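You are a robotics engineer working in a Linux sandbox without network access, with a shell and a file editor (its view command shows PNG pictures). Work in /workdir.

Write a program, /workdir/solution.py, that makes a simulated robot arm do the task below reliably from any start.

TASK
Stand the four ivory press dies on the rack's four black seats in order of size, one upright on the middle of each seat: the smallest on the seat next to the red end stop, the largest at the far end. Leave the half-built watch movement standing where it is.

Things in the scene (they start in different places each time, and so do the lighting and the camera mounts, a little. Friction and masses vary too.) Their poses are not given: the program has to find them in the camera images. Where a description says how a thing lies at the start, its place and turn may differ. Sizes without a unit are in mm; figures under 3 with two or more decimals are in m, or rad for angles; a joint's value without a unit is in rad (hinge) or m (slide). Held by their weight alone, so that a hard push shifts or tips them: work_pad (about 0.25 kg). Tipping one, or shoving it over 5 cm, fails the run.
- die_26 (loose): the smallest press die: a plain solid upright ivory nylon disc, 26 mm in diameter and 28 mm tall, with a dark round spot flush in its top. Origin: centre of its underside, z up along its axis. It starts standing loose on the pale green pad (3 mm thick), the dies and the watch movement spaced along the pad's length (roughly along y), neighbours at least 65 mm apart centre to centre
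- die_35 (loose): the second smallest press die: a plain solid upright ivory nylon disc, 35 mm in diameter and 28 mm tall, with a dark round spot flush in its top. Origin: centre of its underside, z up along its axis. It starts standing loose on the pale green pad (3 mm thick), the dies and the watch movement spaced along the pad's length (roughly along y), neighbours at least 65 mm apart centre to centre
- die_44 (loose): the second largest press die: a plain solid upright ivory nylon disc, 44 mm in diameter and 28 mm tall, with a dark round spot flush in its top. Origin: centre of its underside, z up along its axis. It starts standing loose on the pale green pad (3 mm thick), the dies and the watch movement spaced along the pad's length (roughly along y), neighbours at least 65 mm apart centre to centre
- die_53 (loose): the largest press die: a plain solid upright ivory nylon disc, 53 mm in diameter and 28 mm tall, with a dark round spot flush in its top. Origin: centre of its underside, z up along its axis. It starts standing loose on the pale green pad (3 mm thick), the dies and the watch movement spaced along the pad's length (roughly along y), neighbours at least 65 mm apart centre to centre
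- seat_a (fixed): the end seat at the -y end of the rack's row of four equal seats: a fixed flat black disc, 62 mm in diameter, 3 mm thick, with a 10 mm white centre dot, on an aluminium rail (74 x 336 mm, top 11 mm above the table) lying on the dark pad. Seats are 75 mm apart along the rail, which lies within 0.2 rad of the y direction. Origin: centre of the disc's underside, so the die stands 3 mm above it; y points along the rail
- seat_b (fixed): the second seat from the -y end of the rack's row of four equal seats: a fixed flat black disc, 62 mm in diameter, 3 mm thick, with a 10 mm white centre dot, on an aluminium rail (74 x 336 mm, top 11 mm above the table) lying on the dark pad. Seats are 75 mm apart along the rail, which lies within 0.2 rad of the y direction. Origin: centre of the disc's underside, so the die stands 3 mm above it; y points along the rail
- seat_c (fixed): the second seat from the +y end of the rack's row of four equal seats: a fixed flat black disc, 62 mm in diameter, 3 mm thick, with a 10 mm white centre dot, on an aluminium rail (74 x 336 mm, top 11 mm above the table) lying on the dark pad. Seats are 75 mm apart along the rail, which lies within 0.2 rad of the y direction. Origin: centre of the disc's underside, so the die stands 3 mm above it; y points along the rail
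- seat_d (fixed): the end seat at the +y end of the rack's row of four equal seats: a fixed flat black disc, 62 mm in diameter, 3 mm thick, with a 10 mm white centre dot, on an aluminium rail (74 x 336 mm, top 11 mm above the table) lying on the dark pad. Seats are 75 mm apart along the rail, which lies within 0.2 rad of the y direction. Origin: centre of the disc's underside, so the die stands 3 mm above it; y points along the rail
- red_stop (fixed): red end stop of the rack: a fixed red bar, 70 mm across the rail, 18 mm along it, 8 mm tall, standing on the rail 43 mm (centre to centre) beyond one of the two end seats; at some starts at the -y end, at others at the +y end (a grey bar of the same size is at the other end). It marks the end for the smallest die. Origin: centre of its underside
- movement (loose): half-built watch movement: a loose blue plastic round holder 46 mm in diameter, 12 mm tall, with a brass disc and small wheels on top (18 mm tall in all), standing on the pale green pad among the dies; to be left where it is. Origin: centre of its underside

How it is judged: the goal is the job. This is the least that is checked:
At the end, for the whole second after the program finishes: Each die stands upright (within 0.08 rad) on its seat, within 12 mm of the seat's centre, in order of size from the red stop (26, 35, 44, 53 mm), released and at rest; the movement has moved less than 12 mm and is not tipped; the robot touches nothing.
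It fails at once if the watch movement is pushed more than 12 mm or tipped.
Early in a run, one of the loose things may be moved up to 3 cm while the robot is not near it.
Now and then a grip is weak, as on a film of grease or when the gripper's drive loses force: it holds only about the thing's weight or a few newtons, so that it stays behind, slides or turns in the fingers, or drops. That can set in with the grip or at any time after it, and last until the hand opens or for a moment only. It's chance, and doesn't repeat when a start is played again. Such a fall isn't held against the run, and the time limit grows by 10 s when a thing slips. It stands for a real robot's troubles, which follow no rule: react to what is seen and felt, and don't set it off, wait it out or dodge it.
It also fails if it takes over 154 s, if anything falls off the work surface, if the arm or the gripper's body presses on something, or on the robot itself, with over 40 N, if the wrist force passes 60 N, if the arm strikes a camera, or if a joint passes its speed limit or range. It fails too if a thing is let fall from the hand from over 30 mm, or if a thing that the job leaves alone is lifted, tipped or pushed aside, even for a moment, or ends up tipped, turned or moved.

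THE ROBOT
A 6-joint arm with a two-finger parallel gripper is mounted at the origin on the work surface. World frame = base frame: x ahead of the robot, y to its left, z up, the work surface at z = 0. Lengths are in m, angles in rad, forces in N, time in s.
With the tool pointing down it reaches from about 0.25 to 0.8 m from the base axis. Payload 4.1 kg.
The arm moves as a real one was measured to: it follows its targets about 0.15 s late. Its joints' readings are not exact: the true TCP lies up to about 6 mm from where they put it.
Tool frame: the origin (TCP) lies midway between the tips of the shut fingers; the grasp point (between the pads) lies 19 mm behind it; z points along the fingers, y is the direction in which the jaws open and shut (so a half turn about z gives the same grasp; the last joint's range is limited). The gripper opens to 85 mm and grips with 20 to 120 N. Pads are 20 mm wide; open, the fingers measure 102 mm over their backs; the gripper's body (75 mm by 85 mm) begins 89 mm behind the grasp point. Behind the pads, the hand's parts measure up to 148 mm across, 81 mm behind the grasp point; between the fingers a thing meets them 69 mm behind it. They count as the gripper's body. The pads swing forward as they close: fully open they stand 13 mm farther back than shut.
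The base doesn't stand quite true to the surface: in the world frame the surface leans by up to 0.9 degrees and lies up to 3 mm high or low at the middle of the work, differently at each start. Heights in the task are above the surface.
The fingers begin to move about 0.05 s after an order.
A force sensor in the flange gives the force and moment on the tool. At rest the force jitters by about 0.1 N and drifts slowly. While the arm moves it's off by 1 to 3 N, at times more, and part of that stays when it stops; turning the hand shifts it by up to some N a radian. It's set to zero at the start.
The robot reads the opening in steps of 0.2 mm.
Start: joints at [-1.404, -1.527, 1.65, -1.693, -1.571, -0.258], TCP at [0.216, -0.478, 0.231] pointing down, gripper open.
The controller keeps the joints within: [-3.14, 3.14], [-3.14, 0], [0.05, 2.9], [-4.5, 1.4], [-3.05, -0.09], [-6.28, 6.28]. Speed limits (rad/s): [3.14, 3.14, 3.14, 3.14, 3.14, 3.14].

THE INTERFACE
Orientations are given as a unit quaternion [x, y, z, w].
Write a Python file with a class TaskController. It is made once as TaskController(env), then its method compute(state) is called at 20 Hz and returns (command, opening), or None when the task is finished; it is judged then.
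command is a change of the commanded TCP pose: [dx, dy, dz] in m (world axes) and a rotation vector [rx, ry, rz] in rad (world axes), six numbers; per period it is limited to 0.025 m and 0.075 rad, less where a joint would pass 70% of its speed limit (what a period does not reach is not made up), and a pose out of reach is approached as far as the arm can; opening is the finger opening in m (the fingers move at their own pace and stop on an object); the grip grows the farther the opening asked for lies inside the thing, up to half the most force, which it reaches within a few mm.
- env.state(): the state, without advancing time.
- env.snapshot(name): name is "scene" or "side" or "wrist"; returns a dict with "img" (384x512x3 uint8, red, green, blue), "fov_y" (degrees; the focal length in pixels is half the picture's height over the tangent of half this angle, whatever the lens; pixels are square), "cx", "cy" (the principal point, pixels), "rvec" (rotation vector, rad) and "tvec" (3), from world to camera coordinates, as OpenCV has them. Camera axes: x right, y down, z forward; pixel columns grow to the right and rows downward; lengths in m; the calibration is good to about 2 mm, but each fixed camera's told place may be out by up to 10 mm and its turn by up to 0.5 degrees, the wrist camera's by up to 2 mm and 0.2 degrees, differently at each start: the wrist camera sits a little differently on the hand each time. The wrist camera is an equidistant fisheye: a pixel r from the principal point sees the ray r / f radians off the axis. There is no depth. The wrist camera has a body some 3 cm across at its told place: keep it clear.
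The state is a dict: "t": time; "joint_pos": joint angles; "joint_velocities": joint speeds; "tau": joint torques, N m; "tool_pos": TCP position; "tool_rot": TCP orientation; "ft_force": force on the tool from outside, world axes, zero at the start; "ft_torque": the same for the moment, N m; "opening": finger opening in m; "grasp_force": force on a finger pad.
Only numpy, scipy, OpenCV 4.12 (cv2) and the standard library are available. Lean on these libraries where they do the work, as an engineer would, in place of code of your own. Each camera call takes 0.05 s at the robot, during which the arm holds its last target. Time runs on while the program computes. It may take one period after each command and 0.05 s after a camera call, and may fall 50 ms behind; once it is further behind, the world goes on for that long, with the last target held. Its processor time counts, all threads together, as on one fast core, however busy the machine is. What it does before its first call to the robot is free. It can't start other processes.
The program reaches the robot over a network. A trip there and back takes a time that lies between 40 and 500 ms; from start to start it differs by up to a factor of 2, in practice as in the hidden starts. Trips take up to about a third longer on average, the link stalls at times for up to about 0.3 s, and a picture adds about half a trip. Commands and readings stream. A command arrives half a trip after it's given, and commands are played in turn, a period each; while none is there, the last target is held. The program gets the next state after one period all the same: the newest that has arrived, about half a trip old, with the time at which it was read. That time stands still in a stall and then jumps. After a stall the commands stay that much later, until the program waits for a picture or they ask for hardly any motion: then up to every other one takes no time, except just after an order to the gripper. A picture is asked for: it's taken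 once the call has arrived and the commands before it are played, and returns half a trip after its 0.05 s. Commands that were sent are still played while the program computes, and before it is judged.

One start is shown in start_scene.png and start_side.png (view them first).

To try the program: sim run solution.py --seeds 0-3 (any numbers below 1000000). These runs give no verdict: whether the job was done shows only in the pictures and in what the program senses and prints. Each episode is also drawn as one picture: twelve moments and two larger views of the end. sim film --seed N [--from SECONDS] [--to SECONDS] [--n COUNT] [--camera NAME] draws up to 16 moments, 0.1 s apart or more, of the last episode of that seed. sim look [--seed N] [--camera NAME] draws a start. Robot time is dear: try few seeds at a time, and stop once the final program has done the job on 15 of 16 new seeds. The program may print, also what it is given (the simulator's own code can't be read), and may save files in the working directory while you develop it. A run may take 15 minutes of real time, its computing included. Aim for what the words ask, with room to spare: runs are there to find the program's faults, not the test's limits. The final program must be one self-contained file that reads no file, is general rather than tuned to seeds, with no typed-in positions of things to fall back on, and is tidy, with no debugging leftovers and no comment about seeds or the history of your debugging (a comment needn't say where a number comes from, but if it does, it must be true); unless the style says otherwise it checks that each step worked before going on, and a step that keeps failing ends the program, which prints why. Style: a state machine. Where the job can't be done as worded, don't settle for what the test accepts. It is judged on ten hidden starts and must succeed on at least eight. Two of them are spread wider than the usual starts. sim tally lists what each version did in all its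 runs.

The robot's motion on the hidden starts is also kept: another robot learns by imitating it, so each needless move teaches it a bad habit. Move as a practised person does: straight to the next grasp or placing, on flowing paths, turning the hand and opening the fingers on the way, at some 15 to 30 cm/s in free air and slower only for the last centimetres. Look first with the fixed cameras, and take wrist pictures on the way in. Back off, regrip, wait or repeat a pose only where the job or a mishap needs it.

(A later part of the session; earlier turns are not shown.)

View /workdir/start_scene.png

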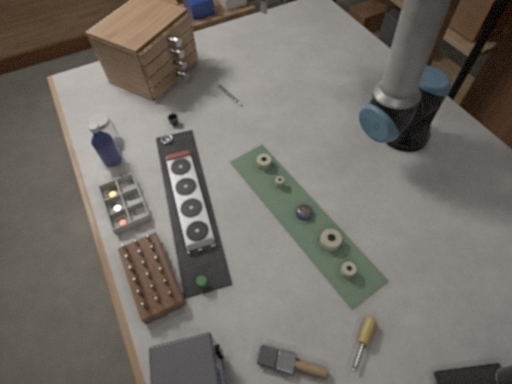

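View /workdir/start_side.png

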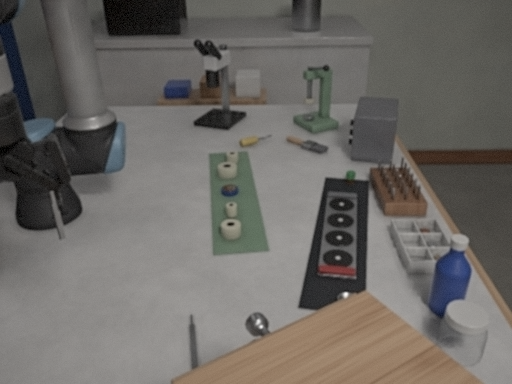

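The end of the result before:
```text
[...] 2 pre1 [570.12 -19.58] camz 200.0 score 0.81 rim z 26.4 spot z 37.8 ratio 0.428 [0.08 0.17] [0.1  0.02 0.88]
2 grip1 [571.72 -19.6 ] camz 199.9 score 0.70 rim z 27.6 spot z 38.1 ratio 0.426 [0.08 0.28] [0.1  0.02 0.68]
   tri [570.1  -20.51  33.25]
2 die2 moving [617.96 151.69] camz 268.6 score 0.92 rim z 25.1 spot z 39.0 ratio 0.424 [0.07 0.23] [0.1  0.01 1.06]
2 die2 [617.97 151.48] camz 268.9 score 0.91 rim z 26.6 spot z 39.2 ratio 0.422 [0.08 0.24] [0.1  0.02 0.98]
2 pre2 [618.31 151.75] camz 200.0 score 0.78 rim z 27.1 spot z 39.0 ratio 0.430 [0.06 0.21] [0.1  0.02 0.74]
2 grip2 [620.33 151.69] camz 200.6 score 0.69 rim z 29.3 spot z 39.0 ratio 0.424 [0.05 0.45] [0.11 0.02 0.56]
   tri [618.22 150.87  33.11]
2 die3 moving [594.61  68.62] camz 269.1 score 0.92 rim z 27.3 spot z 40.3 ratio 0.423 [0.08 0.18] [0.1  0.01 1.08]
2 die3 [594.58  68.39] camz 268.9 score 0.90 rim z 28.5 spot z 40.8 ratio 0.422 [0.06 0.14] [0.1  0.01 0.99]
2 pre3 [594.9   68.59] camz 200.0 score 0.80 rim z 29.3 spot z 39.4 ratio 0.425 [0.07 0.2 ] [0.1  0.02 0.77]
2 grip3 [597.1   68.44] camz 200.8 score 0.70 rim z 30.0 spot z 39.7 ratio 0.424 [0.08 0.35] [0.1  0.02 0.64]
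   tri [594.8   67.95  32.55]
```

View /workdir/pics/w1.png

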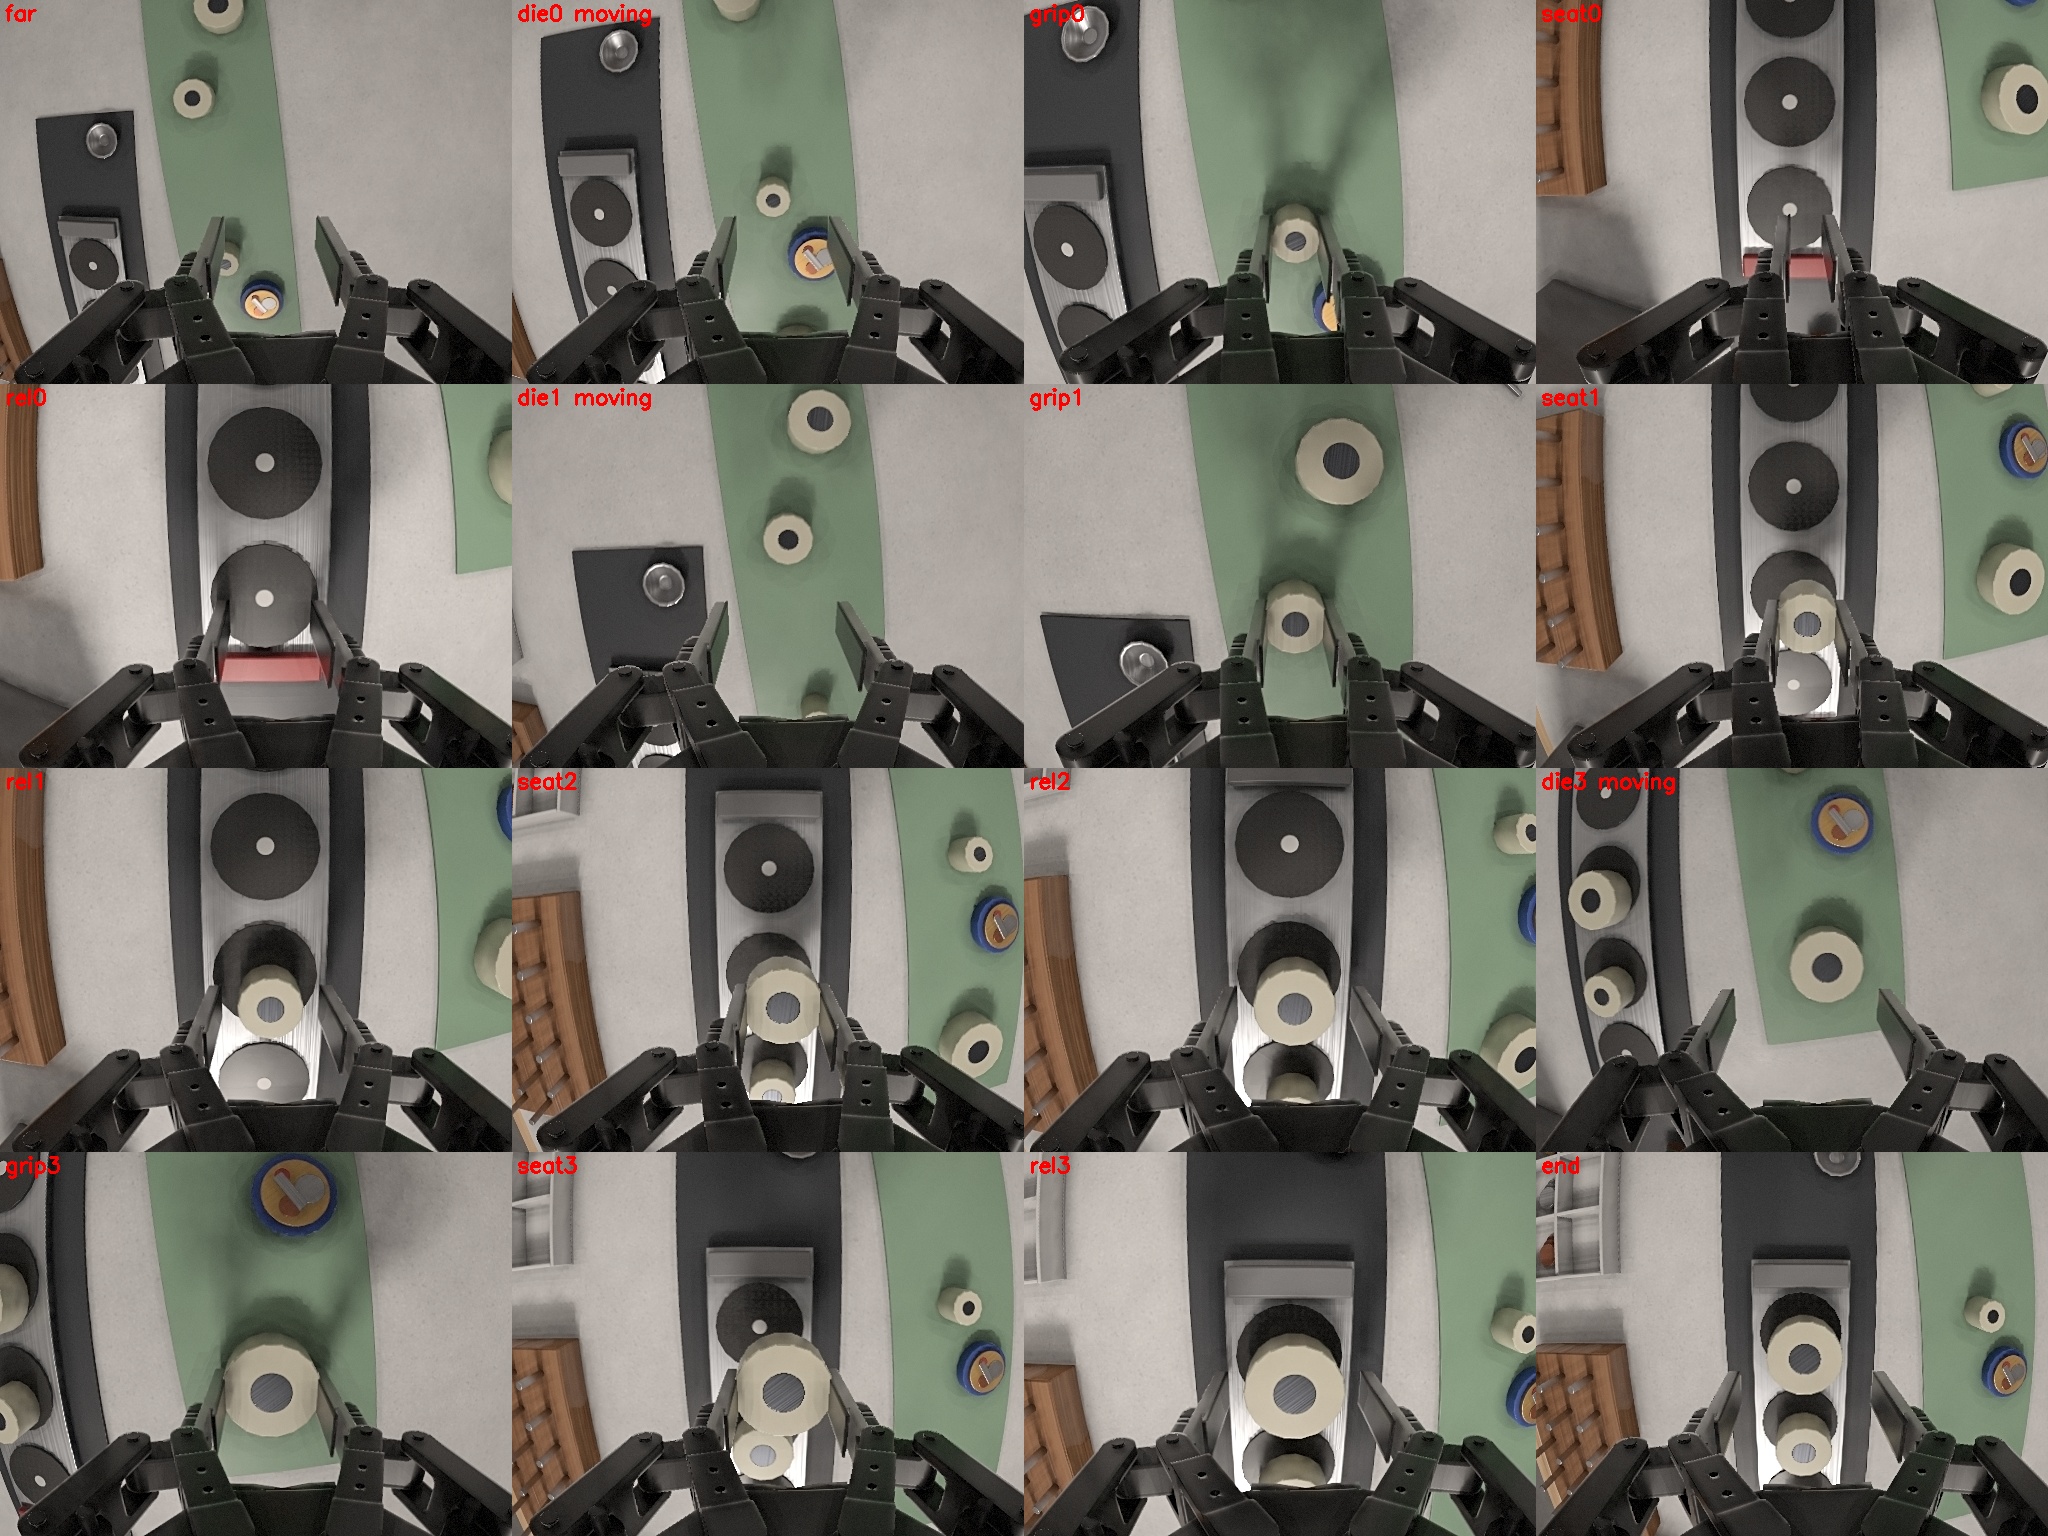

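```bash
cd /workdir; cat > solution.py <<'E'
"""Stand four press dies on the rack's seats in order of size.

A state machine. The fixed cameras give the layout, the wrist camera corrects each
grasp and placing on the way in, and the force sensor ends each set-down.

    survey -> choose -> approach -> locate -> descend -> grip -> carry -> aim
           -> lower -> release -> choose ... -> finish

A die that slips goes through `recover`, one that is not seen standing through
`search` and `examine`. Lengths are in m, angles in rad, forces in N.
"""
from dataclasses import dataclass, field
from itertools import product

import cv2
import numpy as np
from scipy.ndimage import gaussian_filter1d, maximum_filter
from scipy.spatial.transform import Rotation

# The things
DIAMETERS = np.array([0.026, 0.035, 0.044, 0.053])
DIE_HEIGHT = 0.028
SPOT_SHARE = 0.415          # a die's spot as a share of its diameter, measured in wrist pictures
RIM_LOSS = 0.001            # a die's top looks this much narrower than the die, likewise
PAD_TOP, SEAT_TOP, STOP_TOP = 0.003, 0.014, 0.019
SEAT_PITCH, SEAT_RADIUS, DOT_RADIUS = 0.075, 0.031, 0.005
RAIL_HALF_LENGTH, RAIL_HALF_WIDTH = 0.168, 0.037
STOP_OFFSET, STOP_LENGTH = 0.043, 0.018
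MOVEMENT_RADIUS, HOLDER_TOP, MOVEMENT_TOP = 0.023, 0.015, 0.021
CLUTTER_TOP = 0.045         # allowance for what stands on the dark pad beyond the rail's ends
REACH_CENTRE, REACH_HALF = np.array([0.54, 0.0]), np.array([0.32, 0.50])

# The hand
MAX_OPENING = 0.085
FINGER_HALF_WIDTH, FINGER_THICKNESS = 0.011, 0.009
FINGER_ROOM = 0.024         # opening beyond the die's diameter on the way in and out
SQUEEZE = 0.005             # opening asked for inside the die
TIP_CLEARANCE = 0.008       # fingertips above the die's underside
FIRM_GRIP, TOUCH_FORCE, BUMP_FORCE = 8.0, 2.5, 18.0

# The motion
PERIOD = 0.05
CRUISE, NEAR_SPEED, LOOK_SPEED, CREEP_SPEED = 0.28, 0.16, 0.07, 0.012
ACCELERATION, CORNER_ACCELERATION, TURN_RATE = 0.7, 1.2, 0.9
TRAVEL_HEIGHT = 0.095       # empty fingertips above the surface
LOOK_HEIGHT = 0.042         # fingertips above a die's top for its picture
HOVER_HEIGHT = 0.020        # a held die above its seat for its picture
CREEP_START, CREEP_LEAD = 0.0025, 0.0022
SEATED_WITHIN = 0.005
MAX_TRIES = 8               # approaches per die

UP = np.array([0.0, 0.0, 1.0])
HAND_DOWN = Rotation.from_matrix([[0, -1, 0], [-1, 0, 0], [0, 0, -1]])   # jaws along x, camera at -y


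class GiveUp(Exception):
    """A step keeps failing; the message says why."""


# ---------------------------------------------------------------- geometry

def unit(v):
    return v / np.linalg.norm(v)


def flat_distance(a, b):
    return np.linalg.norm(np.subtract(a, b)[..., :2], axis=-1)


def at_height(point, z):
    return np.array([point[0], point[1], z])


def headings(angles):
    return np.stack([np.cos(angles), np.sin(angles), np.zeros_like(angles)], -1)


def yawed(angle):
    return Rotation.from_rotvec(angle * UP)


def pad_setback(opening):
    """How far the fingertips stand behind the TCP at this opening."""
    return 0.013 * (opening / MAX_OPENING) ** 3


def spread(direction, along, across):
    """Covariance with one standard deviation along a direction and another across it."""
    return across ** 2 * np.eye(3) + (along ** 2 - across ** 2) * np.outer(direction, direction)


def fuse(estimates):
    """The most likely point, given (point, covariance) pairs."""
    weights = [np.linalg.inv(cov) for _, cov in estimates]
    return np.linalg.solve(sum(weights), sum(w @ p for w, (p, _) in zip(weights, estimates)))


def curve(*points):
    """A path from the first point to the last with the corners between them rounded."""
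    kept = [points[0]]
    for point in points[1:]:
        if np.linalg.norm(point - kept[-1]) > 1e-5:
            kept.append(point)
    s = np.linspace(0, 1, 16)[:, None]
    path = [kept[0]]
    for i in range(1, len(kept) - 1):
        corner, ends = kept[i], []
        for j in (i - 1, i + 1):
            leg = kept[j] - corner
            share = 1.0 if j in (0, len(kept) - 1) else 0.5
            ends.append(corner + leg * min(share, 0.07 / np.linalg.norm(leg)))
        path.extend((1 - s) ** 2 * ends[0] + 2 * s * (1 - s) * corner + s ** 2 * ends[1])
    return np.array(path + [kept[-1]])


def resample(path, count):
    """Evenly spaced points of a path, and their distances along it."""
    lengths = np.r_[0, np.cumsum(np.linalg.norm(np.diff(path, axis=0), axis=1) + 1e-9)]
    s = np.linspace(0, lengths[-1], count)
    return np.stack([np.interp(s, lengths, c) for c in path.T], 1), s


def schedule(path, speed, end_speed, angle, steady):
    """Per period: the position, and the share done of a turn by `angle`.

    The turn is left out of the path's first steady[0] and last steady[1] metres.
    """
    points, s = resample(path, 150)
    ds = s[1]
    span = max(s[-1] - sum(steady), 0.3 * s[-1])
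    progress = np.clip((s - min(steady[0], s[-1] - span)) / span, 0, 1)
    turned = progress ** 2 * (3 - 2 * progress)
    bend = np.linalg.norm(np.gradient(np.gradient(points, ds, axis=0), ds, axis=0), axis=1)
    v = np.minimum(speed, np.sqrt(CORNER_ACCELERATION / (bend + 1e-6)))
    v = np.minimum(v, TURN_RATE / (angle * np.gradient(turned, ds) + 1e-6))
    v[0], v[-1] = min(v[0], 0.02), min(v[-1], end_speed)
    v = np.sqrt((v ** 2 + 2 * ACCELERATION * np.abs(s[:, None] - s)).min(1))
    t = np.r_[0, np.cumsum(2 * ds / (v[1:] + v[:-1]))]
    ticks = np.linspace(0, t[-1], int(np.ceil(t[-1] / PERIOD)) + 1)[1:]
    return np.stack([np.interp(ticks, t, c) for c in points.T], 1), np.interp(ticks, t, turned)


# ---------------------------------------------------------------- vision

class View:
    """A calibrated picture, scaled so that the grey table is white with brightness 1."""

    def __init__(self, shot, fisheye):
        self.rot = Rotation.from_rotvec(shot["rvec"])
        self.origin = -self.rot.inv().apply(shot["tvec"])
        self.focal = shot["img"].shape[0] / 2 / np.tan(np.radians(shot["fov_y"]) / 2)
        self.principal = np.array([shot["cx"], shot["cy"]])
        self.fisheye = fisheye
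        img = shot["img"].astype(np.float32)
        rgb = img[::6, ::6].reshape(-1, 3) + 1
        grey = rgb[np.ptp(rgb, axis=1) < 0.2 * rgb.mean(1)]
        self.img = img / np.median(grey[grey.sum(1) >= np.median(grey.sum(1))], axis=0)

    def sample(self, points):
        """The colours at a 2-D array of world points; black outside the picture."""
        q = (points - self.origin) @ self.rot.as_matrix().T
        r = np.hypot(q[..., 0], q[..., 1]) + 1e-9
        scale = np.arctan2(r, q[..., 2]) / r if self.fisheye else 1 / np.maximum(q[..., 2], 1e-3)
        pixels = self.focal * q[..., :2] * scale[..., None] + self.principal
        return cv2.remap(self.img, pixels.astype(np.float32), None, cv2.INTER_LINEAR)

    def plan(self, centre, half, z, step):
        """The picture laid onto a level plane, and the world point of each of its cells."""
        xs, ys = (np.arange(c - h, c + h, step) for c, h in zip(centre, np.broadcast_to(half, 2)))
        grid = np.stack(np.meshgrid(xs, ys, [z]), -1)[:, :, 0]
        return self.sample(grid), grid

    def onto(self, points, z):
        """Where the rays through the points meet the level plane at z."""
        rays = points - self.origin
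        return self.origin + rays * (z - self.origin[2]) / rays[..., 2:]

    def sighting(self, point, scale, depth_error):
        """(point, covariance) of a thing that looks `scale` times its size when taken to be at `point`."""
        ray = (point - self.origin) / scale
        return self.origin + ray, spread(unit(ray), depth_error, 0.0002 + 0.004 * np.hypot(*ray[:2]) ** 2 / 0.1)


def tint(rgb, a, b):
    """Excess of colour channel a over channel b, relative to the brightness."""
    return (rgb[..., a] - rgb[..., b]) / (rgb.mean(-1) + 0.1)


def ivory_tone(rgb):
    """Brightness weighted toward yellow, so that a glaring spot still reads darker than ivory."""
    return 2 * rgb[..., 0] - rgb[..., 2]


def darkness(rgb):
    return -rgb.mean(-1)


def ring_template(radii, levels, step):
    n = int(radii[-1] / step)
    r = step * np.hypot(*np.mgrid[-n:n + 1, -n:n + 1])
    return cv2.GaussianBlur(np.float32(levels)[np.searchsorted(radii[:-1], r)], (0, 0), 0.8)


def match(img, template):
    """Correlation of the template centred on each cell."""
    return np.pad(cv2.matchTemplate(img, template, cv2.TM_CCOEFF_NORMED), template.shape[0] // 2)


def best_cell(score):
    return np.unravel_index(score.argmax(), score.shape)


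def edge_radii(view, tone, centre, directions, inner, outer):
    """In each direction from the centre, the radius at which the tone rises most steeply."""
    step = 0.00025
    radii = np.arange(inner, outer, step)
    profiles = tone(view.sample(centre + directions[:, None] * radii[:, None]))
    slope = gaussian_filter1d(profiles, 0.0008 / step, axis=1, order=1, mode="nearest")
    near = np.abs(radii - radii[slope.argmax(1)][:, None]) < 0.003
    weight = np.clip(slope - 0.5 * slope.max(1, keepdims=True), 0, None) * near + 1e-12
    return weight @ radii / weight.sum(1)


def read_spot(view, tone, centre, radius):
    """Centre, radius and roughness of a round spot that is lower in tone than its surround."""
    directions = headings(np.linspace(0, 2 * np.pi, 32, endpoint=False))
    for _ in range(2):
        r = edge_radii(view, tone, centre, directions, 0.3 * radius, 1.6 * radius)
        shift = 2 * r @ directions / len(r)
        centre = centre + shift
    return centre, r.mean(), np.std(r - directions @ shift)


def read_rim(view, tone, centre, radius, arc):
    """Radius and roughness of a disc's rim, on the far side, where its flank does not show."""
    away = np.arctan2(*(centre - view.origin)[1::-1])
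    directions = headings(away + np.linspace(-arc, arc, 31))
    r = edge_radii(view, lambda rgb: -tone(rgb), centre, directions, radius - 0.0055, radius + 0.0055)
    return np.median(r), np.median(np.abs(r - np.median(r)))


def find_dies(view, centre, half):
    """The dies that stand spot up, as {size index: (centre of the top, covariance)}."""
    step = 0.0015 if view.fisheye else 0.002
    img, grid = view.plan(centre, half, PAD_TOP + DIE_HEIGHT, step)
    tone = ivory_tone(img)
    scores = np.array([match(tone, ring_template([0.2 * d, 0.5 * d, 0.5 * d + 0.003], [0, 1, 0.5], step))
                       for d in DIAMETERS])
    score = scores.max(0)
    peaks = np.argwhere((score > 0.5) & (score == maximum_filter(score, int(0.02 / step))))
    found = {}
    for i, j in sorted(peaks, key=lambda p: -score[p[0], p[1]])[:10]:
        guess = DIAMETERS[scores[:, i, j].argmax()]
        top, spot, spot_rough = read_spot(view, ivory_tone, grid[i, j], SPOT_SHARE * guess / 2)
        rim, rim_rough = read_rim(view, ivory_tone, top, guess / 2, 1.5)
        ring = view.sample(top + headings(np.linspace(0, 2 * np.pi, 24))[None] * (spot + rim) / 2)
        ivory = 0.02 < np.median(tint(ring, 0, 2)) < 0.3 and abs(np.median(tint(ring, 0, 1))) < 0.1
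        scales = 2 * rim / (DIAMETERS - RIM_LOSS)
        size = int(np.abs(np.log(scales / (1.02 if view.fisheye else 1.0))).argmin())
        spot_scale = 2 * spot / (SPOT_SHARE * DIAMETERS[size])
        if not ivory or size in found or max(spot_rough, rim_rough) > 0.001:
            continue
        if not view.fisheye:
            found[size] = top, spread(UP, 0.005, 0.010)
        elif abs(spot_scale / scales[size] - 1) < 0.12:
            found[size] = view.sighting(top, scales[size], 0.002 + 10 * rim_rough)
    return found


def find_held_spot(view, top, diameter):
    """Sighting of the top of the die between the fingers, or None if its spot is not near `top`."""
    step, radius = 0.0007, SPOT_SHARE * diameter / 2
    img, grid = view.plan(top, 0.4 * diameter + 0.014, top[2], step)
    score = match(ivory_tone(img), ring_template([radius, 0.33 * diameter], [0, 1], step))
    centre, spot, rough = read_spot(view, ivory_tone, grid[best_cell(score)], radius)
    if score.max() < 0.55 or rough > 0.0006:
        return None
    rim, rim_rough = read_rim(view, ivory_tone, centre, diameter / 2, 0.6)
    return view.sighting(centre, 2 * rim / (diameter - RIM_LOSS), 0.002 + 10 * rim_rough)


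def find_movement(view, centre, half):
    """The centre of the movement's blue holder, or None."""
    step = 0.002
    img, grid = view.plan(centre, half, HOLDER_TOP, step)
    blue = np.float32((tint(img, 2, 0) > 0.15) & (tint(img, 2, 1) > 0.1) & (img[..., 2] > 0.2))
    ring = ring_template([0.016, MOVEMENT_RADIUS + 0.002, 0.033, 0.04], [0, 1, 0, -2], step)
    score = cv2.filter2D(blue, -1, ring / ring[ring > 0].sum())
    return grid[best_cell(score)] if score.max() > 0.2 else None


def find_seats(view):
    """The four seats' centres, starting at the red stop, or None."""
    step = 0.002
    img, grid = view.plan(REACH_CENTRE, REACH_HALF, SEAT_TOP, step)
    score = match(darkness(img), ring_template([DOT_RADIUS, 0.02], [0, 1], step))
    dots = np.argwhere((score > 0.4) & (score == maximum_filter(score, 9)))[:, ::-1]
    if not len(dots):
        return None
    along = headings(np.pi / 2 + np.linspace(-0.4, 0.4, 81))[:, None, :2]
    rows = (dots[:, None, None] + along * np.arange(4)[:, None] * SEAT_PITCH / step).reshape(-1, 4, 2)
    fit = cv2.remap(maximum_filter(score, 3), np.float32(rows), None, cv2.INTER_LINEAR)
    best = fit.sum(1).argmax()
    if fit[best].min() < 0.5:
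        return None
    seats = np.array([read_spot(view, darkness, grid[0, 0] + step * np.append(cell, 0), DOT_RADIUS)[0]
                      for cell in rows[best]])
    along = unit(seats[3] - seats[0])
    stops = np.array([seats[0] - STOP_OFFSET * along, seats[3] + STOP_OFFSET * along])
    bars = stops[:, None] + np.linspace(-0.02, 0.02, 9)[:, None] * np.cross(along, UP)
    red = tint(view.sample(bars + (STOP_TOP - SEAT_TOP) * UP), 0, 1).mean(1)
    if np.ptp(red) < 0.1:
        return None
    return seats if red[0] > red[1] else seats[::-1]


def find_empty_seat(view, guess):
    """Sighting of the seat whose white dot is near the guess, or None."""
    step = 0.001
    img, grid = view.plan(guess, 0.045, guess[2], step)
    score = match(darkness(img), ring_template([DOT_RADIUS, 0.014], [0, 1], step))
    centre, dot, rough = read_spot(view, darkness, grid[best_cell(score)], DOT_RADIUS)
    if score.max() < 0.75 or rough > 0.0004 or abs(dot - DOT_RADIUS) > 0.001:
        return None
    rim, rim_rough = read_rim(view, darkness, centre, SEAT_RADIUS, 1.8)
    if rim_rough > 0.0004 or abs(rim / SEAT_RADIUS - 1) > 0.06:
        return view.sighting(centre, 1.0, 0.02)
    return view.sighting(centre, rim / SEAT_RADIUS, 0.002 + 10 * rim_rough)


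def draw_die(view, grid, centre, axis, diameter):
    """Mask of the ivory that a die in this pose would show in a plan of the view."""
    step = grid[0, 1, 0] - grid[0, 0, 0]
    side = unit(np.cross(axis, UP)) if abs(axis[2]) < 0.9 else np.array([1.0, 0.0, 0.0])
    circle = headings(np.linspace(0, 2 * np.pi, 24))[:, :2] @ [side, np.cross(axis, side)] * diameter / 2
    top, bottom = centre + axis * DIE_HEIGHT / 2, centre - axis * DIE_HEIGHT / 2
    shapes = [(np.vstack([top + circle, bottom + circle]), 1)]
    if axis @ (view.origin - top) > 0:
        shapes.append((top + SPOT_SHARE * circle, 0))
    mask = np.zeros(grid.shape[:2], np.uint8)
    for points, value in shapes:
        cells = (view.onto(points, grid[0, 0, 2]) - grid[0, 0])[:, :2] / step
        cv2.fillConvexPoly(mask, cv2.convexHull(np.int32(np.round(16 * cells))), value, shift=4)
    return mask


def stray_ivory(view, centre, half, z, step, others):
    """Mask of the ivory in a plan of the view that the other dies do not account for, and its grid."""
    img, grid = view.plan(centre, half, z, step)
    img = cv2.GaussianBlur(img, (0, 0), 0.8)
    yellow, red = tint(img, 0, 2), tint(img, 0, 1)
    mask = (yellow > 0.035) & (red > -0.06) & (img[..., 0] > 0.35)
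    taken = (((yellow > 0.3) | (red > 0.12)) & (img[..., 0] > 0.35)).astype(np.uint8)
    for die in others:
        taken |= draw_die(view, grid, die.centre, die.axis, die.diameter)
    mask &= maximum_filter(taken, int(0.008 / step)) == 0
    return cv2.morphologyEx(np.uint8(mask), cv2.MORPH_OPEN, np.ones((3, 3))), grid


def find_stray(view, die, half, others):
    """The nearest patch of ivory that is about the die's size, or None."""
    step = 0.002
    mask, grid = stray_ivory(view, die.centre, half, PAD_TOP + DIE_HEIGHT / 2, step, others)
    _, _, stats, centroids = cv2.connectedComponentsWithStats(mask)
    share = stats[1:, cv2.CC_STAT_AREA] * step ** 2 / (die.diameter * DIE_HEIGHT)
    compact = stats[1:, 2:4].max(1) * step < 2 * np.hypot(die.diameter, DIE_HEIGHT)
    patches = [grid[0, 0] + step * np.append(c, 0) for c in centroids[1:][(share > 0.35) & (share < 3) & compact]]
    return min(patches, key=lambda p: flat_distance(p, die.centre), default=None)


def fit_fallen(views, die, others):
    """Centre and axis of a die on its side or on either face, from its outlines; None if nothing fits."""
    step, margin = 0.001, 20
    plans = [stray_ivory(v, die.centre, die.diameter / 2 + 0.045, die.centre[2], step, others) for v in views]
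    fits = []
    for axis in [UP, -UP, *headings(np.radians(np.arange(0, 360, 6)))]:
        total, sightings = 0.0, []
        for view, (mask, grid) in zip(views, plans):
            drawn = draw_die(view, grid, die.centre, axis, die.diameter)[margin:-margin, margin:-margin]
            score = cv2.matchTemplate(mask, drawn, cv2.TM_CCOEFF_NORMED)
            row, column = best_cell(score)
            total += score.max() / len(views)
            shift = step * np.array([column - margin, row - margin, 0])
            sightings.append(view.sighting(die.centre + shift, 1.0, 0.02))
        fits.append((total, fuse(sightings), axis))
    total, centre, axis = max(fits, key=lambda fit: fit[0])
    return (centre, axis) if total > 0.7 else None


# ---------------------------------------------------------------- what is known of the scene

@dataclass(eq=False)
class Die:
    size: int                   # index into DIAMETERS, and of its seat
    centre: np.ndarray
    axis: np.ndarray = field(default_factory=UP.copy)   # points out of the face with the spot
    sighting: tuple = None      # of its top, in the latest wrist picture that showed it
    seated: bool = False
    tries: int = 0

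    @property
    def diameter(self):
        return DIAMETERS[self.size]

    @property
    def upright(self):
        return self.axis[2] > 0.9

    @property
    def name(self):
        return f"the {self.diameter * 1000:.0f} mm die"

    def half_height(self, axis):
        """Height of its centre above what it rests on, with its axis this way."""
        return DIE_HEIGHT / 2 if abs(axis[2]) > 0.5 else self.diameter / 2


class Rack:
    """The row of seats: roughly from a fixed camera, then better with each wrist sighting."""

    def __init__(self, seats):
        self.along = unit(seats[3] - seats[0])
        self.across = np.cross(self.along, UP)
        self.rough_centre = seats.mean(0)
        self.sightings = []

    def seat(self, index):
        """The centre of a seat's top; sightings of the other seats count less the farther they are."""
        estimates = [(self.rough_centre + (index - 1.5) * SEAT_PITCH * self.along, spread(UP, 0.006, 0.012))]
        for other, (point, cov) in self.sightings:
            gap = (index - other) * SEAT_PITCH
            estimates.append((point + gap * self.along, cov + (0.0003 + 0.01 * abs(gap)) ** 2 * np.eye(3)))
        return fuse(estimates)

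    def ground(self, points):
        """The height of the rack or else of a pad under each point."""
        centre = self.seat(1.5)
        along, across = np.abs((points - centre) @ self.along), np.abs((points - centre) @ self.across)
        top = np.where(along > 1.5 * SEAT_PITCH + STOP_OFFSET - STOP_LENGTH / 2, STOP_TOP, SEAT_TOP)
        on_rail = (along < RAIL_HALF_LENGTH) & (across < RAIL_HALF_WIDTH)
        return np.where(on_rail, top, PAD_TOP) + centre[2] - SEAT_TOP


@dataclass
class Grasp:
    pos: np.ndarray
    rot: Rotation
    opening: float


# ---------------------------------------------------------------- the controller

class TaskController:
    """Each state is a generator that yields commands and returns the next state."""

    def __init__(self, env):
        self.env = env
        self.state = env.state()
        self.pos = np.array(self.state["tool_pos"])         # the commanded pose and opening
        self.rot = Rotation.from_quat(self.state["tool_rot"])
        self.opening = MAX_OPENING
        self.mount = None           # the wrist camera's turn and place in the tool frame
        self.rack = self.movement = None
        self.dies = []
        self.die = self.grasp = None
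        self.held = None            # the held die's centre in the tool frame
        self.goal = self.goal_rot = self.goal_axis = None   # where and how it is to be set down
        self.creep_from = 0.0
        self.commands = self.run()

    def compute(self, state):
        self.state = state
        return next(self.commands, None)

    def run(self):
        step = self.survey
        try:
            while step:
                step = yield from step()
        except GiveUp as reason:
            print(f"Stopped: {reason}")

    # -- states

    def survey(self):
        """Find the rack, the dies and the movement with the fixed cameras."""
        wrist = self.look("wrist")
        self.mount = (wrist.rot * self.rot).inv(), self.rot.inv().apply(wrist.origin - self.pos)
        seats, tops = None, {}
        for camera in ("scene", "side") * 3:
            view = self.look(camera)
            tops = {**find_dies(view, REACH_CENTRE, REACH_HALF), **tops}
            if seats is None:
                seats = find_seats(view)
            if self.movement is None and tops:
                row = np.mean([top for top, _ in tops.values()], axis=0)
                self.movement = find_movement(view, row[:2], (0.13, 0.42))
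            if len(tops) == 4 and seats is not None and self.movement is not None:
                self.rack = Rack(seats)
                self.dies = [Die(size, tops[size][0] - UP * DIE_HEIGHT / 2) for size in range(4)]
                return self.choose
            yield self.command()
        raise GiveUp(f"the fixed cameras show {len(tops)} of 4 dies, {'no' if seats is None else 'the'} rack "
                     f"and {'no' if self.movement is None else 'the'} movement")

    def choose(self):
        """Fill the seats from +y to -y, so that the wrist camera sees each next seat beforehand."""
        yield from ()
        waiting = [die for die in self.dies if not die.seated]
        if not waiting:
            return self.finish
        if self.die not in waiting:
            self.die = max(waiting, key=lambda die: self.rack.seat(die.size)[1])
        return self.approach

    def approach(self):
        """Swing over to just above the die, turning and opening the hand on the way."""
        die = self.die
        die.tries += 1
        if die.tries > MAX_TRIES:
            raise GiveUp(f"{die.name} is not on its seat after {MAX_TRIES} tries")
        grasp = self.plan_top_grasp()
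        yield from self.travel(die.centre + (DIE_HEIGHT / 2 + LOOK_HEIGHT) * UP, grasp.rot, grasp.opening)
        return self.locate

    def locate(self):
        """Check the die's size and place in a wrist picture."""
        yield from ()
        die = self.die
        if die not in self.observe(self.look("wrist")):
            return self.search
        if die.seated:
            return self.choose
        if flat_distance(die.centre, self.pos) > 0.05 or die.centre[2] + DIE_HEIGHT > self.pos[2]:
            return self.approach
        self.grasp = self.plan_top_grasp()
        return self.descend

    def descend(self):
        """Bring the open fingers down around the die."""
        grasp = self.grasp
        if self.clearance(grasp) < 0.001:
            raise GiveUp(f"there is no room for the fingers around {self.die.name}")
        back = -grasp.rot.apply(UP)
        entry = grasp.pos + DIE_HEIGHT * back
        above = entry + 0.5 * max((self.pos - entry) @ back, 0) * back
        self.opening = grasp.opening
        path = np.vstack([curve(self.pos, above, entry), grasp.pos])
        if not (yield from self.follow(path, NEAR_SPEED, rot=grasp.rot, steady=(0, DIE_HEIGHT))):
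            yield from self.withdraw()
            return self.approach
        return self.grip

    def grip(self):
        """Close on the die, and note where it sits between the fingers."""
        die = self.die
        self.opening = die.diameter - SQUEEZE
        yield from self.wait(5)
        view = self.look("wrist")
        for _ in range(12):
            if self.state["grasp_force"] > FIRM_GRIP:
                break
            yield self.command()
        if self.state["grasp_force"] < FIRM_GRIP or abs(self.state["opening"] - die.diameter) > 0.007:
            print(f"No firm grip on {die.name}; trying again")
            self.opening = self.grasp.opening
            yield from self.wait(5)
            return self.approach
        seen = die.upright and find_held_spot(view, die.centre + UP * DIE_HEIGHT / 2, die.diameter)
        if seen:
            point, cov = die.sighting
            shoved = spread(self.rot.apply([0, 1, 0]), 0.005, 0.0)
            die.centre = fuse([(point, cov + shoved), seen]) - UP * DIE_HEIGHT / 2
        self.held = self.rot.inv().apply(die.centre - self.pos)
        return self.carry

    def carry(self):
        """Take the die to just above where it is to stand."""
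        self.plan_set_down()
        path = self.plan_carry(self.set_down_pos() + HOVER_HEIGHT * UP)
        if not (yield from self.follow(path, CRUISE, LOOK_SPEED, self.goal_rot, (0.03, 0.02))):
            return self.recover
        return self.aim

    def aim(self):
        """Measure the seats, and whether the die has shifted in the fingers."""
        yield from ()
        die = self.die
        self.creep_from = CREEP_START if die.upright else 3 * CREEP_START
        if not die.upright:
            return self.lower
        view = self.look("wrist")
        self.observe(view, ignore=die)
        self.goal = self.rack.seat(die.size)
        rot = (self.mount[0] * view.rot).inv()
        pos = view.origin - rot.apply(self.mount[1])
        top = pos + rot.apply(self.held) + UP * DIE_HEIGHT / 2
        seen = find_held_spot(view, top, die.diameter)
        if seen is None:
            print(f"{die.name.capitalize()} has turned in the fingers")
            self.creep_from = HOVER_HEIGHT
            return self.lower
        slid = flat_distance(view.onto(seen[0], top[2]), top) > 0.0015
        top = fuse([(top, spread(UP, 0.02, 0.002) if slid else spread(UP, 0.0003, 0.002)), seen])
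        self.held = rot.inv().apply(top - UP * DIE_HEIGHT / 2 - pos)
        if slid:
            print(f"{die.name.capitalize()} has shifted in the fingers")
            self.creep_from = 3 * CREEP_START
        return self.lower

    def lower(self):
        """Lower the die until it is felt to touch."""
        target = self.set_down_pos()
        start = at_height(target, min(target[2] + self.creep_from, self.pos[2]))
        free = self.state["ft_force"][2]
        if not (yield from self.follow(curve(self.pos, at_height(start, (start[2] + self.pos[2]) / 2), start),
                                       NEAR_SPEED, CREEP_SPEED, touch=True)) and self.dropped():
            return self.recover
        lowest = min(target[2] - 0.002, self.goal[2] + TIP_CLEARANCE / 2 - pad_setback(self.die.diameter))
        lowest = lowest if self.die.upright else target[2] - 0.003
        for _ in range(100):
            z = self.state["tool_pos"][2]
            if self.dropped():
                return self.recover
            if self.state["ft_force"][2] - free > TOUCH_FORCE:
                yield self.command(at_height(self.pos, z + 0.0002))
                return self.release
            if z < lowest + 0.0005:     # a weakly held die slides up in the fingers unfelt
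                return self.release
            # The command leads the arm only a little, which bounds the force whatever the delay.
            step = max(self.pos[2] - CREEP_SPEED * PERIOD, z - CREEP_LEAD, lowest)
            yield self.command(at_height(self.pos, min(step, self.pos[2])))
        raise GiveUp(f"the arm does not get {self.die.name} down to its seat")

    def release(self):
        """Let go, and check in a wrist picture that the die stands on the middle of its seat."""
        die, turned_over = self.die, not self.die.upright
        self.opening = min(die.diameter + FINGER_ROOM, MAX_OPENING)
        self.held = None
        die.centre = self.goal + die.half_height(self.goal_axis) * UP
        die.axis = UP
        yield from self.wait(3)
        if turned_over:
            yield from self.wait(4)
            yield from self.withdraw()
            return self.approach
        self.observe(self.look("wrist"))
        for _ in range(20):
            if self.state["opening"] > die.diameter + 0.004:
                return self.choose
            yield self.command()
        raise GiveUp("the fingers do not open")

    def recover(self):
        """The carry was cut short: go back for a die that slipped out, or carry on higher after a bump."""
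        die = self.die
        if not self.dropped():
            die.tries += 1
            if die.tries > MAX_TRIES:
                raise GiveUp(f"something is in the way of {die.name}")
            print(f"Bumped while carrying {die.name}")
            yield from self.withdraw()
            return self.carry
        print(f"{die.name.capitalize()} slipped out; going back for it")
        self.held = None
        here = np.array(self.state["tool_pos"])
        if flat_distance(here, die.centre) > 0.03:
            die.centre = at_height(here, self.rack.ground(here) + DIE_HEIGHT / 2)
        die.axis = UP
        for other in self.dies:
            other.seated &= bool(flat_distance(other.centre, here) > 0.06)
        return self.approach

    def search(self):
        """The die is not seen standing under the hand: look for it in any pose, farther and farther."""
        die = self.die
        print(f"Looking for {die.name}")
        for attempt in range(3):
            for camera in ("wrist", "scene", "side"):
                view = self.look(camera)
                half = 0.18 if view.fisheye else 0.35
                seen = find_dies(view, die.centre[:2], half).get(die.size)
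                if seen:
                    die.centre = seen[0] - UP * DIE_HEIGHT / 2
                    return self.approach
                patch = find_stray(view, die, half, self.others())
                if patch is not None:
                    die.centre = patch
                    return self.examine if view.fisheye else self.approach
            if attempt < 2:
                lookout = at_height(die.centre, 0.2) + [0, 0.15 if attempt == 0 else -0.12, 0]
                yield from self.travel(lookout, HAND_DOWN, MAX_OPENING)
        raise GiveUp(f"{die.name} is nowhere to be seen")

    def examine(self):
        """See the die from two sides to learn how it lies."""
        die, views = self.die, []
        inward = np.sign(REACH_CENTRE[0] - die.centre[0])
        for offset in ([0, 0.01, 0], [0.11 * inward, 0.08, 0]):
            yield from self.travel(at_height(die.centre, TRAVEL_HEIGHT) + offset, HAND_DOWN, MAX_OPENING)
            views.append(self.look("wrist"))
            if die in self.observe(views[-1]):
                return self.approach
        pose = fit_fallen(views, die, self.others())
        if pose is None:
            return self.approach
        centre, die.axis = pose
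        resting = self.rack.ground(centre) + die.half_height(die.axis)
        die.centre = at_height(centre, max(centre[2], resting - 0.002))
        die.sighting = die.centre + UP * DIE_HEIGHT / 2, spread(UP, 0.003, 0.002)
        die.tries += 1
        self.grasp = self.plan_top_grasp() if die.upright else self.plan_slanted_grasp()
        yield from self.travel(self.grasp.pos - 0.07 * self.grasp.rot.apply(UP), self.grasp.rot, self.grasp.opening)
        return self.descend

    def finish(self):
        """Lift the hand clear and check the whole rack once more."""
        yield from self.follow(curve(self.pos, at_height(self.pos, max(self.pos[2], TRAVEL_HEIGHT))), CRUISE)
        seen = find_dies(self.look("scene"), self.rack.rough_centre[:2], (0.12, 0.22))
        for size, (top, _) in seen.items():
            seat = self.rack.rough_centre + (size - 1.5) * SEAT_PITCH * self.rack.along
            if flat_distance(top, seat) > 0.016:
                self.dies[size].seated = False
                return self.choose
        print("All four dies stand on their seats")
        return None

    # -- sensing

    def look(self, camera):
        view = View(self.env.snapshot(camera), fisheye=camera == "wrist")
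        self.state = self.env.state()
        return view

    def observe(self, view, ignore=None):
        """Update the scene from a wrist picture; returns the dies seen standing."""
        for index in range(4):
            guess = self.rack.seat(index)
            sighting = flat_distance(guess, view.origin) < 0.2 and find_empty_seat(view, guess)
            if sighting:
                self.rack.sightings.append((index, sighting))
        if flat_distance(self.movement, self.pos) < 0.16:
            movement = find_movement(view, self.movement[:2], 0.08)
            self.movement = self.movement if movement is None else movement
        seen = []
        for size, sighting in find_dies(view, self.pos[:2], 0.15).items():
            die, point = self.dies[size], sighting[0]
            in_hand = ignore is not None and flat_distance(point, self.pos) < 0.035
            if die is ignore or in_hand:
                continue
            standing = at_height(point, self.rack.ground(point) + DIE_HEIGHT), spread(UP, 0.006, 1.0)
            die.centre = fuse([sighting, standing]) - UP * DIE_HEIGHT / 2
            die.axis, die.sighting = UP, sighting
            miss = flat_distance(die.centre, self.rack.seat(size))
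            die.seated = bool(miss < SEATED_WITHIN + (0.003 if die.seated else 0))
            seen.append(die)
        return seen

    def dropped(self):
        """Whether the fingers have closed on nothing."""
        return self.state["opening"] < self.opening + 0.001 and self.state["grasp_force"] < 1.0

    def others(self):
        return [die for die in self.dies if die is not self.die]

    def obstacles(self):
        """The other loose things, as (centre, radius, height of the top)."""
        return [(self.movement, MOVEMENT_RADIUS, MOVEMENT_TOP)] + [
            (die.centre, die.diameter / 2, die.centre[2] + DIE_HEIGHT / 2) for die in self.others()]

    # -- planning

    def footprint(self, grasp):
        """Points that the fingers cover as they come down and close."""
        reach = np.linspace(self.die.diameter / 2, grasp.opening / 2 + FINGER_THICKNESS, 4)
        points = product(FINGER_HALF_WIDTH * np.array([-1, 0, 1]), np.r_[reach, -reach], (0, -0.02))
        return grasp.pos + grasp.rot.apply(list(points))

    def clearance(self, grasp):
        points = self.footprint(grasp)
        return min(flat_distance(points, centre).min() - radius for centre, radius, _ in self.obstacles())

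    def plan_top_grasp(self):
        """The grasp from above, turned and narrowed only as far as the neighbours demand."""
        die = self.die
        underside = die.centre[2] - DIE_HEIGHT / 2
        near_rack = abs((die.centre - self.rack.seat(1.5)) @ self.rack.across) < RAIL_HALF_WIDTH + 0.055
        best, best_cost = None, np.inf
        for room, yaw in product((FINGER_ROOM, 0.014), sorted(np.radians(np.arange(-90, 91, 15)), key=abs)):
            grasp = Grasp(die.centre, yawed(yaw) * HAND_DOWN, min(die.diameter + room, MAX_OPENING))
            tips = underside + TIP_CLEARANCE
            if near_rack:
                tips = max(tips, self.rack.ground(self.footprint(grasp)).max() + 0.004)
            grasp.pos = at_height(die.centre, tips - pad_setback(die.diameter))
            trouble = max(0.010 - self.clearance(grasp), 0) + 0.5 * (tips - underside - TIP_CLEARANCE)
            cost = trouble + 0.001 * abs(yaw) + 0.3 * (FINGER_ROOM - room)
            if cost < best_cost:
                best, best_cost = grasp, cost
            if best_cost < 0.0005:
                break
        return best

    def plan_slanted_grasp(self):
        """A grasp slanted by 45 degrees, from which a quarter turn about the jaws rights the die.

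        A die that stands on its spot takes two such turns.
        """
        die = self.die
        lying = abs(die.axis[2]) < 0.5
        grasps = []
        for lean in [die.axis] if lying else headings(np.pi / 2 + np.arange(8) * np.pi / 4):
            fingers, jaws = -unit(UP + lean), np.cross(lean, UP)
            jaws = jaws if jaws @ HAND_DOWN.apply([0, 1, 0]) > 0 else -jaws
            rot = Rotation.from_matrix(np.column_stack([np.cross(jaws, fingers), jaws, fingers]))
            pos = die.centre + (0.002 + pad_setback(die.diameter)) * fingers
            grasp = Grasp(pos, rot, min(die.diameter + FINGER_ROOM, MAX_OPENING))
            lowest = die.centre[2] - (0.002 + FINGER_HALF_WIDTH) * np.sqrt(0.5)
            grasp.pos = pos + max(self.rack.ground(self.footprint(grasp)).max() + 0.003 - lowest, 0) * UP
            grasps.append(grasp)
        return max(grasps, key=lambda grasp: min(self.clearance(grasp), 0.01))

    def plan_set_down(self):
        """Choose the place, the hand's turn and the die's axis for setting down."""
        die = self.die
        self.goal, self.goal_rot, self.goal_axis = self.rack.seat(die.size), HAND_DOWN, UP
        if die.upright:
            return
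        lean = unit(at_height(-self.grasp.rot.apply(UP), 0))
        quarter = Rotation.from_rotvec(np.pi / 2 * np.cross(lean, UP))
        turned = quarter * self.grasp.rot
        jaws = turned.apply([0, 1, 0])
        square = yawed(np.arctan2(jaws[1], -jaws[0]))
        self.goal_rot, self.goal_axis = square * turned, (square * quarter).apply(die.axis)

    def set_down_pos(self):
        """The TCP position at which the held die rests on its goal."""
        return self.goal + self.die.half_height(self.goal_axis) * UP - self.goal_rot.apply(self.held)

    def plan_carry(self, end):
        """A low, short path to `end` that passes beside the loose things rather than over them."""
        die, rack = self.die, self.rack
        start = self.pos + 0.020 * UP       # straight up first, so that a die left behind is not dragged
        hang = end[2] - HOVER_HEIGHT - self.goal[2]
        along = ((end - start) @ rack.along) * rack.along
        lane = start + ((end - start) @ rack.across) * rack.across / 2
        clutter = [(rack.seat(1.5) + d * rack.along, 0.05, CLUTTER_TOP) for d in (-0.28, -0.225, 0.225, 0.28)]
        things = self.obstacles() + clutter
        centres, radii, tops = (np.array(column) for column in zip(*things))
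        loose = np.arange(len(things)) < len(things) - len(clutter)
        best, best_cost = None, np.inf
        heights = (0.048, 0.07, 0.095) if die.upright else (0.095,)
        for height, leave, enter in product(heights, (None, 0.0, 0.25), (None, 1.0, 0.75)):
            z = max(height + hang, start[2] + 0.01)
            corners = [start] + [lane + share * along for share in (leave, enter) if share is not None] + [end]
            path = curve(start, *[at_height(corner, z) for corner in corners], end)
            points, s = resample(path, 60)
            gap = flat_distance(points[:, None], centres) - radii - die.diameter / 2
            crowding = np.clip(FINGER_THICKNESS + 0.008 - gap, 0, None)
            too_low = np.clip(tops + 0.012 - (points[:, 2:] - hang), 0, None)
            cost = s[-1] + 20 * np.minimum(crowding, too_low).max(0).sum() + 2 * crowding[:, loose].max(0).sum()
            if cost < best_cost:
                best, best_cost = path, cost
        return np.vstack([self.pos, best])

    # -- moving

    def command(self, pos=None, rot=None):
        """The command that moves the target to this pose; without one it holds still."""
        change = np.zeros(6)
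        if pos is not None:
            change[:3], self.pos = pos - self.pos, pos
        if rot is not None:
            change[3:], self.rot = (rot * self.rot.inv()).as_rotvec(), rot
        return change, self.opening

    def wait(self, periods):
        for _ in range(periods):
            yield self.command()

    def follow(self, path, speed, end_speed=0.01, rot=None, steady=(0, 0), opening=None, touch=False, guarded=True):
        """Move along a path; returns False if a bump, a touch or a lost die cuts it short.

        The hand turns to `rot` and goes to `opening` once past the first steady[0] metres.
        """
        start, start_rot, free = self.pos, self.rot, np.array(self.state["ft_force"])
        turn = np.zeros(3) if rot is None else (rot * start_rot.inv()).as_rotvec()
        for pos, share in zip(*schedule(path, speed, end_speed, np.linalg.norm(turn), steady)):
            force = self.state["ft_force"] - free
            if guarded and (np.linalg.norm(force) > BUMP_FORCE or touch and force[2] > 2 * TOUCH_FORCE):
                yield self.command(self.pos + np.clip(self.state["tool_pos"] - self.pos, -0.014, 0.014))
                return False
            step = pos - self.pos
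            if guarded and self.held is not None and self.dropped():
                for slowing in (0.75, 0.5, 0.25):
                    yield self.command(self.pos + slowing * at_height(step, max(step[2], 0)))
                return False
            if opening is not None and np.linalg.norm(pos - start) >= steady[0]:
                self.opening = opening
            yield self.command(pos, Rotation.from_rotvec(share * turn) * start_rot)
        self.opening = self.opening if opening is None else opening
        return True

    def travel(self, end, rot, opening):
        """Move the empty hand to `end` in an arch over the things."""
        for _ in range(3):
            rise = np.clip(SEAT_TOP + DIE_HEIGHT + 0.006 - self.pos[2], 0, None)
            start = self.pos + rise * UP
            arch = min(TRAVEL_HEIGHT, end[2] + 0.25 * flat_distance(start, end))
            path = curve(start, at_height(start, max(start[2], arch)), at_height(end, max(end[2], arch)), end)
            if (yield from self.follow(np.vstack([self.pos, path]), CRUISE, LOOK_SPEED, rot, (rise, 0), opening)):
                return
            yield from self.withdraw()
        raise GiveUp("the hand keeps bumping into something")

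    def withdraw(self):
        """Back the hand out along its fingers."""
        yield from self.follow(curve(self.pos, self.pos - 0.045 * self.rot.apply(UP)), NEAR_SPEED, guarded=False)
E
cat > t5.py <<'E'
from solution import *
import pickle,glob,time
np.set_printoptions(precision=1,suppress=True,linewidth=220)
for f in sorted(glob.glob('data/p_*')):
  d=pickle.load(open(f,'rb'))
  for cam in('scene','side'):
    t=time.process_time();v=View(d[cam],False)
    o=find_dies(v,REACH_CENTRE,REACH_HALF);r=find_seats(v);row=np.mean([p for p,_ in o.values()],0);m=find_movement(v,row[:2],(.13,.42))
    print(cam,'%.3f'%(time.process_time()-t),[(k,o[k][0][:2]*1e3) for k in sorted(o)],None if r is None else r[0,:2]*1e3,None if m is None else m[:2]*1e3)
for n,f in enumerate(sorted(glob.glob('data/q_*'))):
    log,pics=pickle.load(open(f,'rb'))
    rack=Rack(find_seats(View(pics[0][2],False)))
    for p in pics:
        if p[0]!='wrist' or p[1][:3] not in('die','gri','sea','rel') or (p[1][:3]=='die' and 'mov' not in p[1]):continue
        t=time.process_time();v=View(p[2],True);S=[]
        for i in range(4):
            g=rack.seat(i);s=flat_distance(g,v.origin)<.2 and find_empty_seat(v,g)
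            if s: rack.sightings.append((i,s));S.append((i,s[0]*1e3,round(np.sqrt(np.trace(s[1]))*1e3)))
        o=find_dies(v,p[4][:2],.15);i=int(p[1].split()[0][-1])
        h=find_held_spot(v,p[4]+.02*UP,DIAMETERS[i]) if p[1][:3] in('gri','sea') else None
        print(n,p[1],'%.3f'%(time.process_time()-t),'D',*[f"{k}{o[k][0]*1e3}" for k in sorted(o)],'H',h and (h[0]-p[4])*1e3,'S',*[f"{a}{b}{c}" for a,b,c in S])
    print([rack.seat(i)*1e3 for i in range(4)])
E
python3 t5.py
```

```text
scene 0.089 [(0, array([510.2, -32.6])), (1, array([ 536.6, -183. ])), (2, array([ 515.4, -264.4])), (3, array([486.7, 120.3]))] [658.6 205.7] None
side 0.047 [(1, array([ 543.7, -199.9])), (2, array([ 522.1, -285.3]))] None [482.9  -0.6]
scene 0.051 [(0, array([ 594.9, -134.6])), (1, array([566.3, 188.9])), (2, array([615.6,  40.2])), (3, array([591.3, 114.1]))] [440.6 -19.9] [622.  -67.8]
side 0.045 [(1, array([568.5, 164.5])), (2, array([615.9,  20.8]))] [443.5 -43.9] [622.2 -95.3]
scene 0.050 [(0, array([599.2, 235.7])), (1, array([574. , -15.5])), (2, array([621.2, 154. ])), (3, array([598.3,  71.7]))] [453.   48.1] [ 564.2 -114.5]
side 0.049 [(1, array([571.4, -38.2])), (2, array([618.6, 129.5])), (3, array([595.8,  48.5]))] [450.4  32.1] [ 561.3 -147.4]
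scene 0.054 [(0, array([434.2, 322.7])), (1, array([405.1,  89.4])), (2, array([392.4, 183.4])), (3, array([ 399.6, -102.9]))] [ 670.5 -132.7] None
numpy/_core/fromnumeric.py:3860: RuntimeWarning: Mean of empty slice.
  return _methods._mean(a, axis=axis, dtype=dtype,
numpy/_core/_methods.py:144: RuntimeWarning: invalid value encountered in scalar divide
  ret = ret.dtype.type(ret / rcount)
Traceback (most recent call last):
  File "/workdir/t5.py", line 8, in <module>
    o=find_dies(v,REACH_CENTRE,REACH_HALF);r=find_seats(v);row=np.mean([p for p,_ in o.values()],0);m=find_movement(v,row[:2],(.13,.42))
                                                                                                                      ~~~^^^^
IndexError: invalid index to scalar variable.
```

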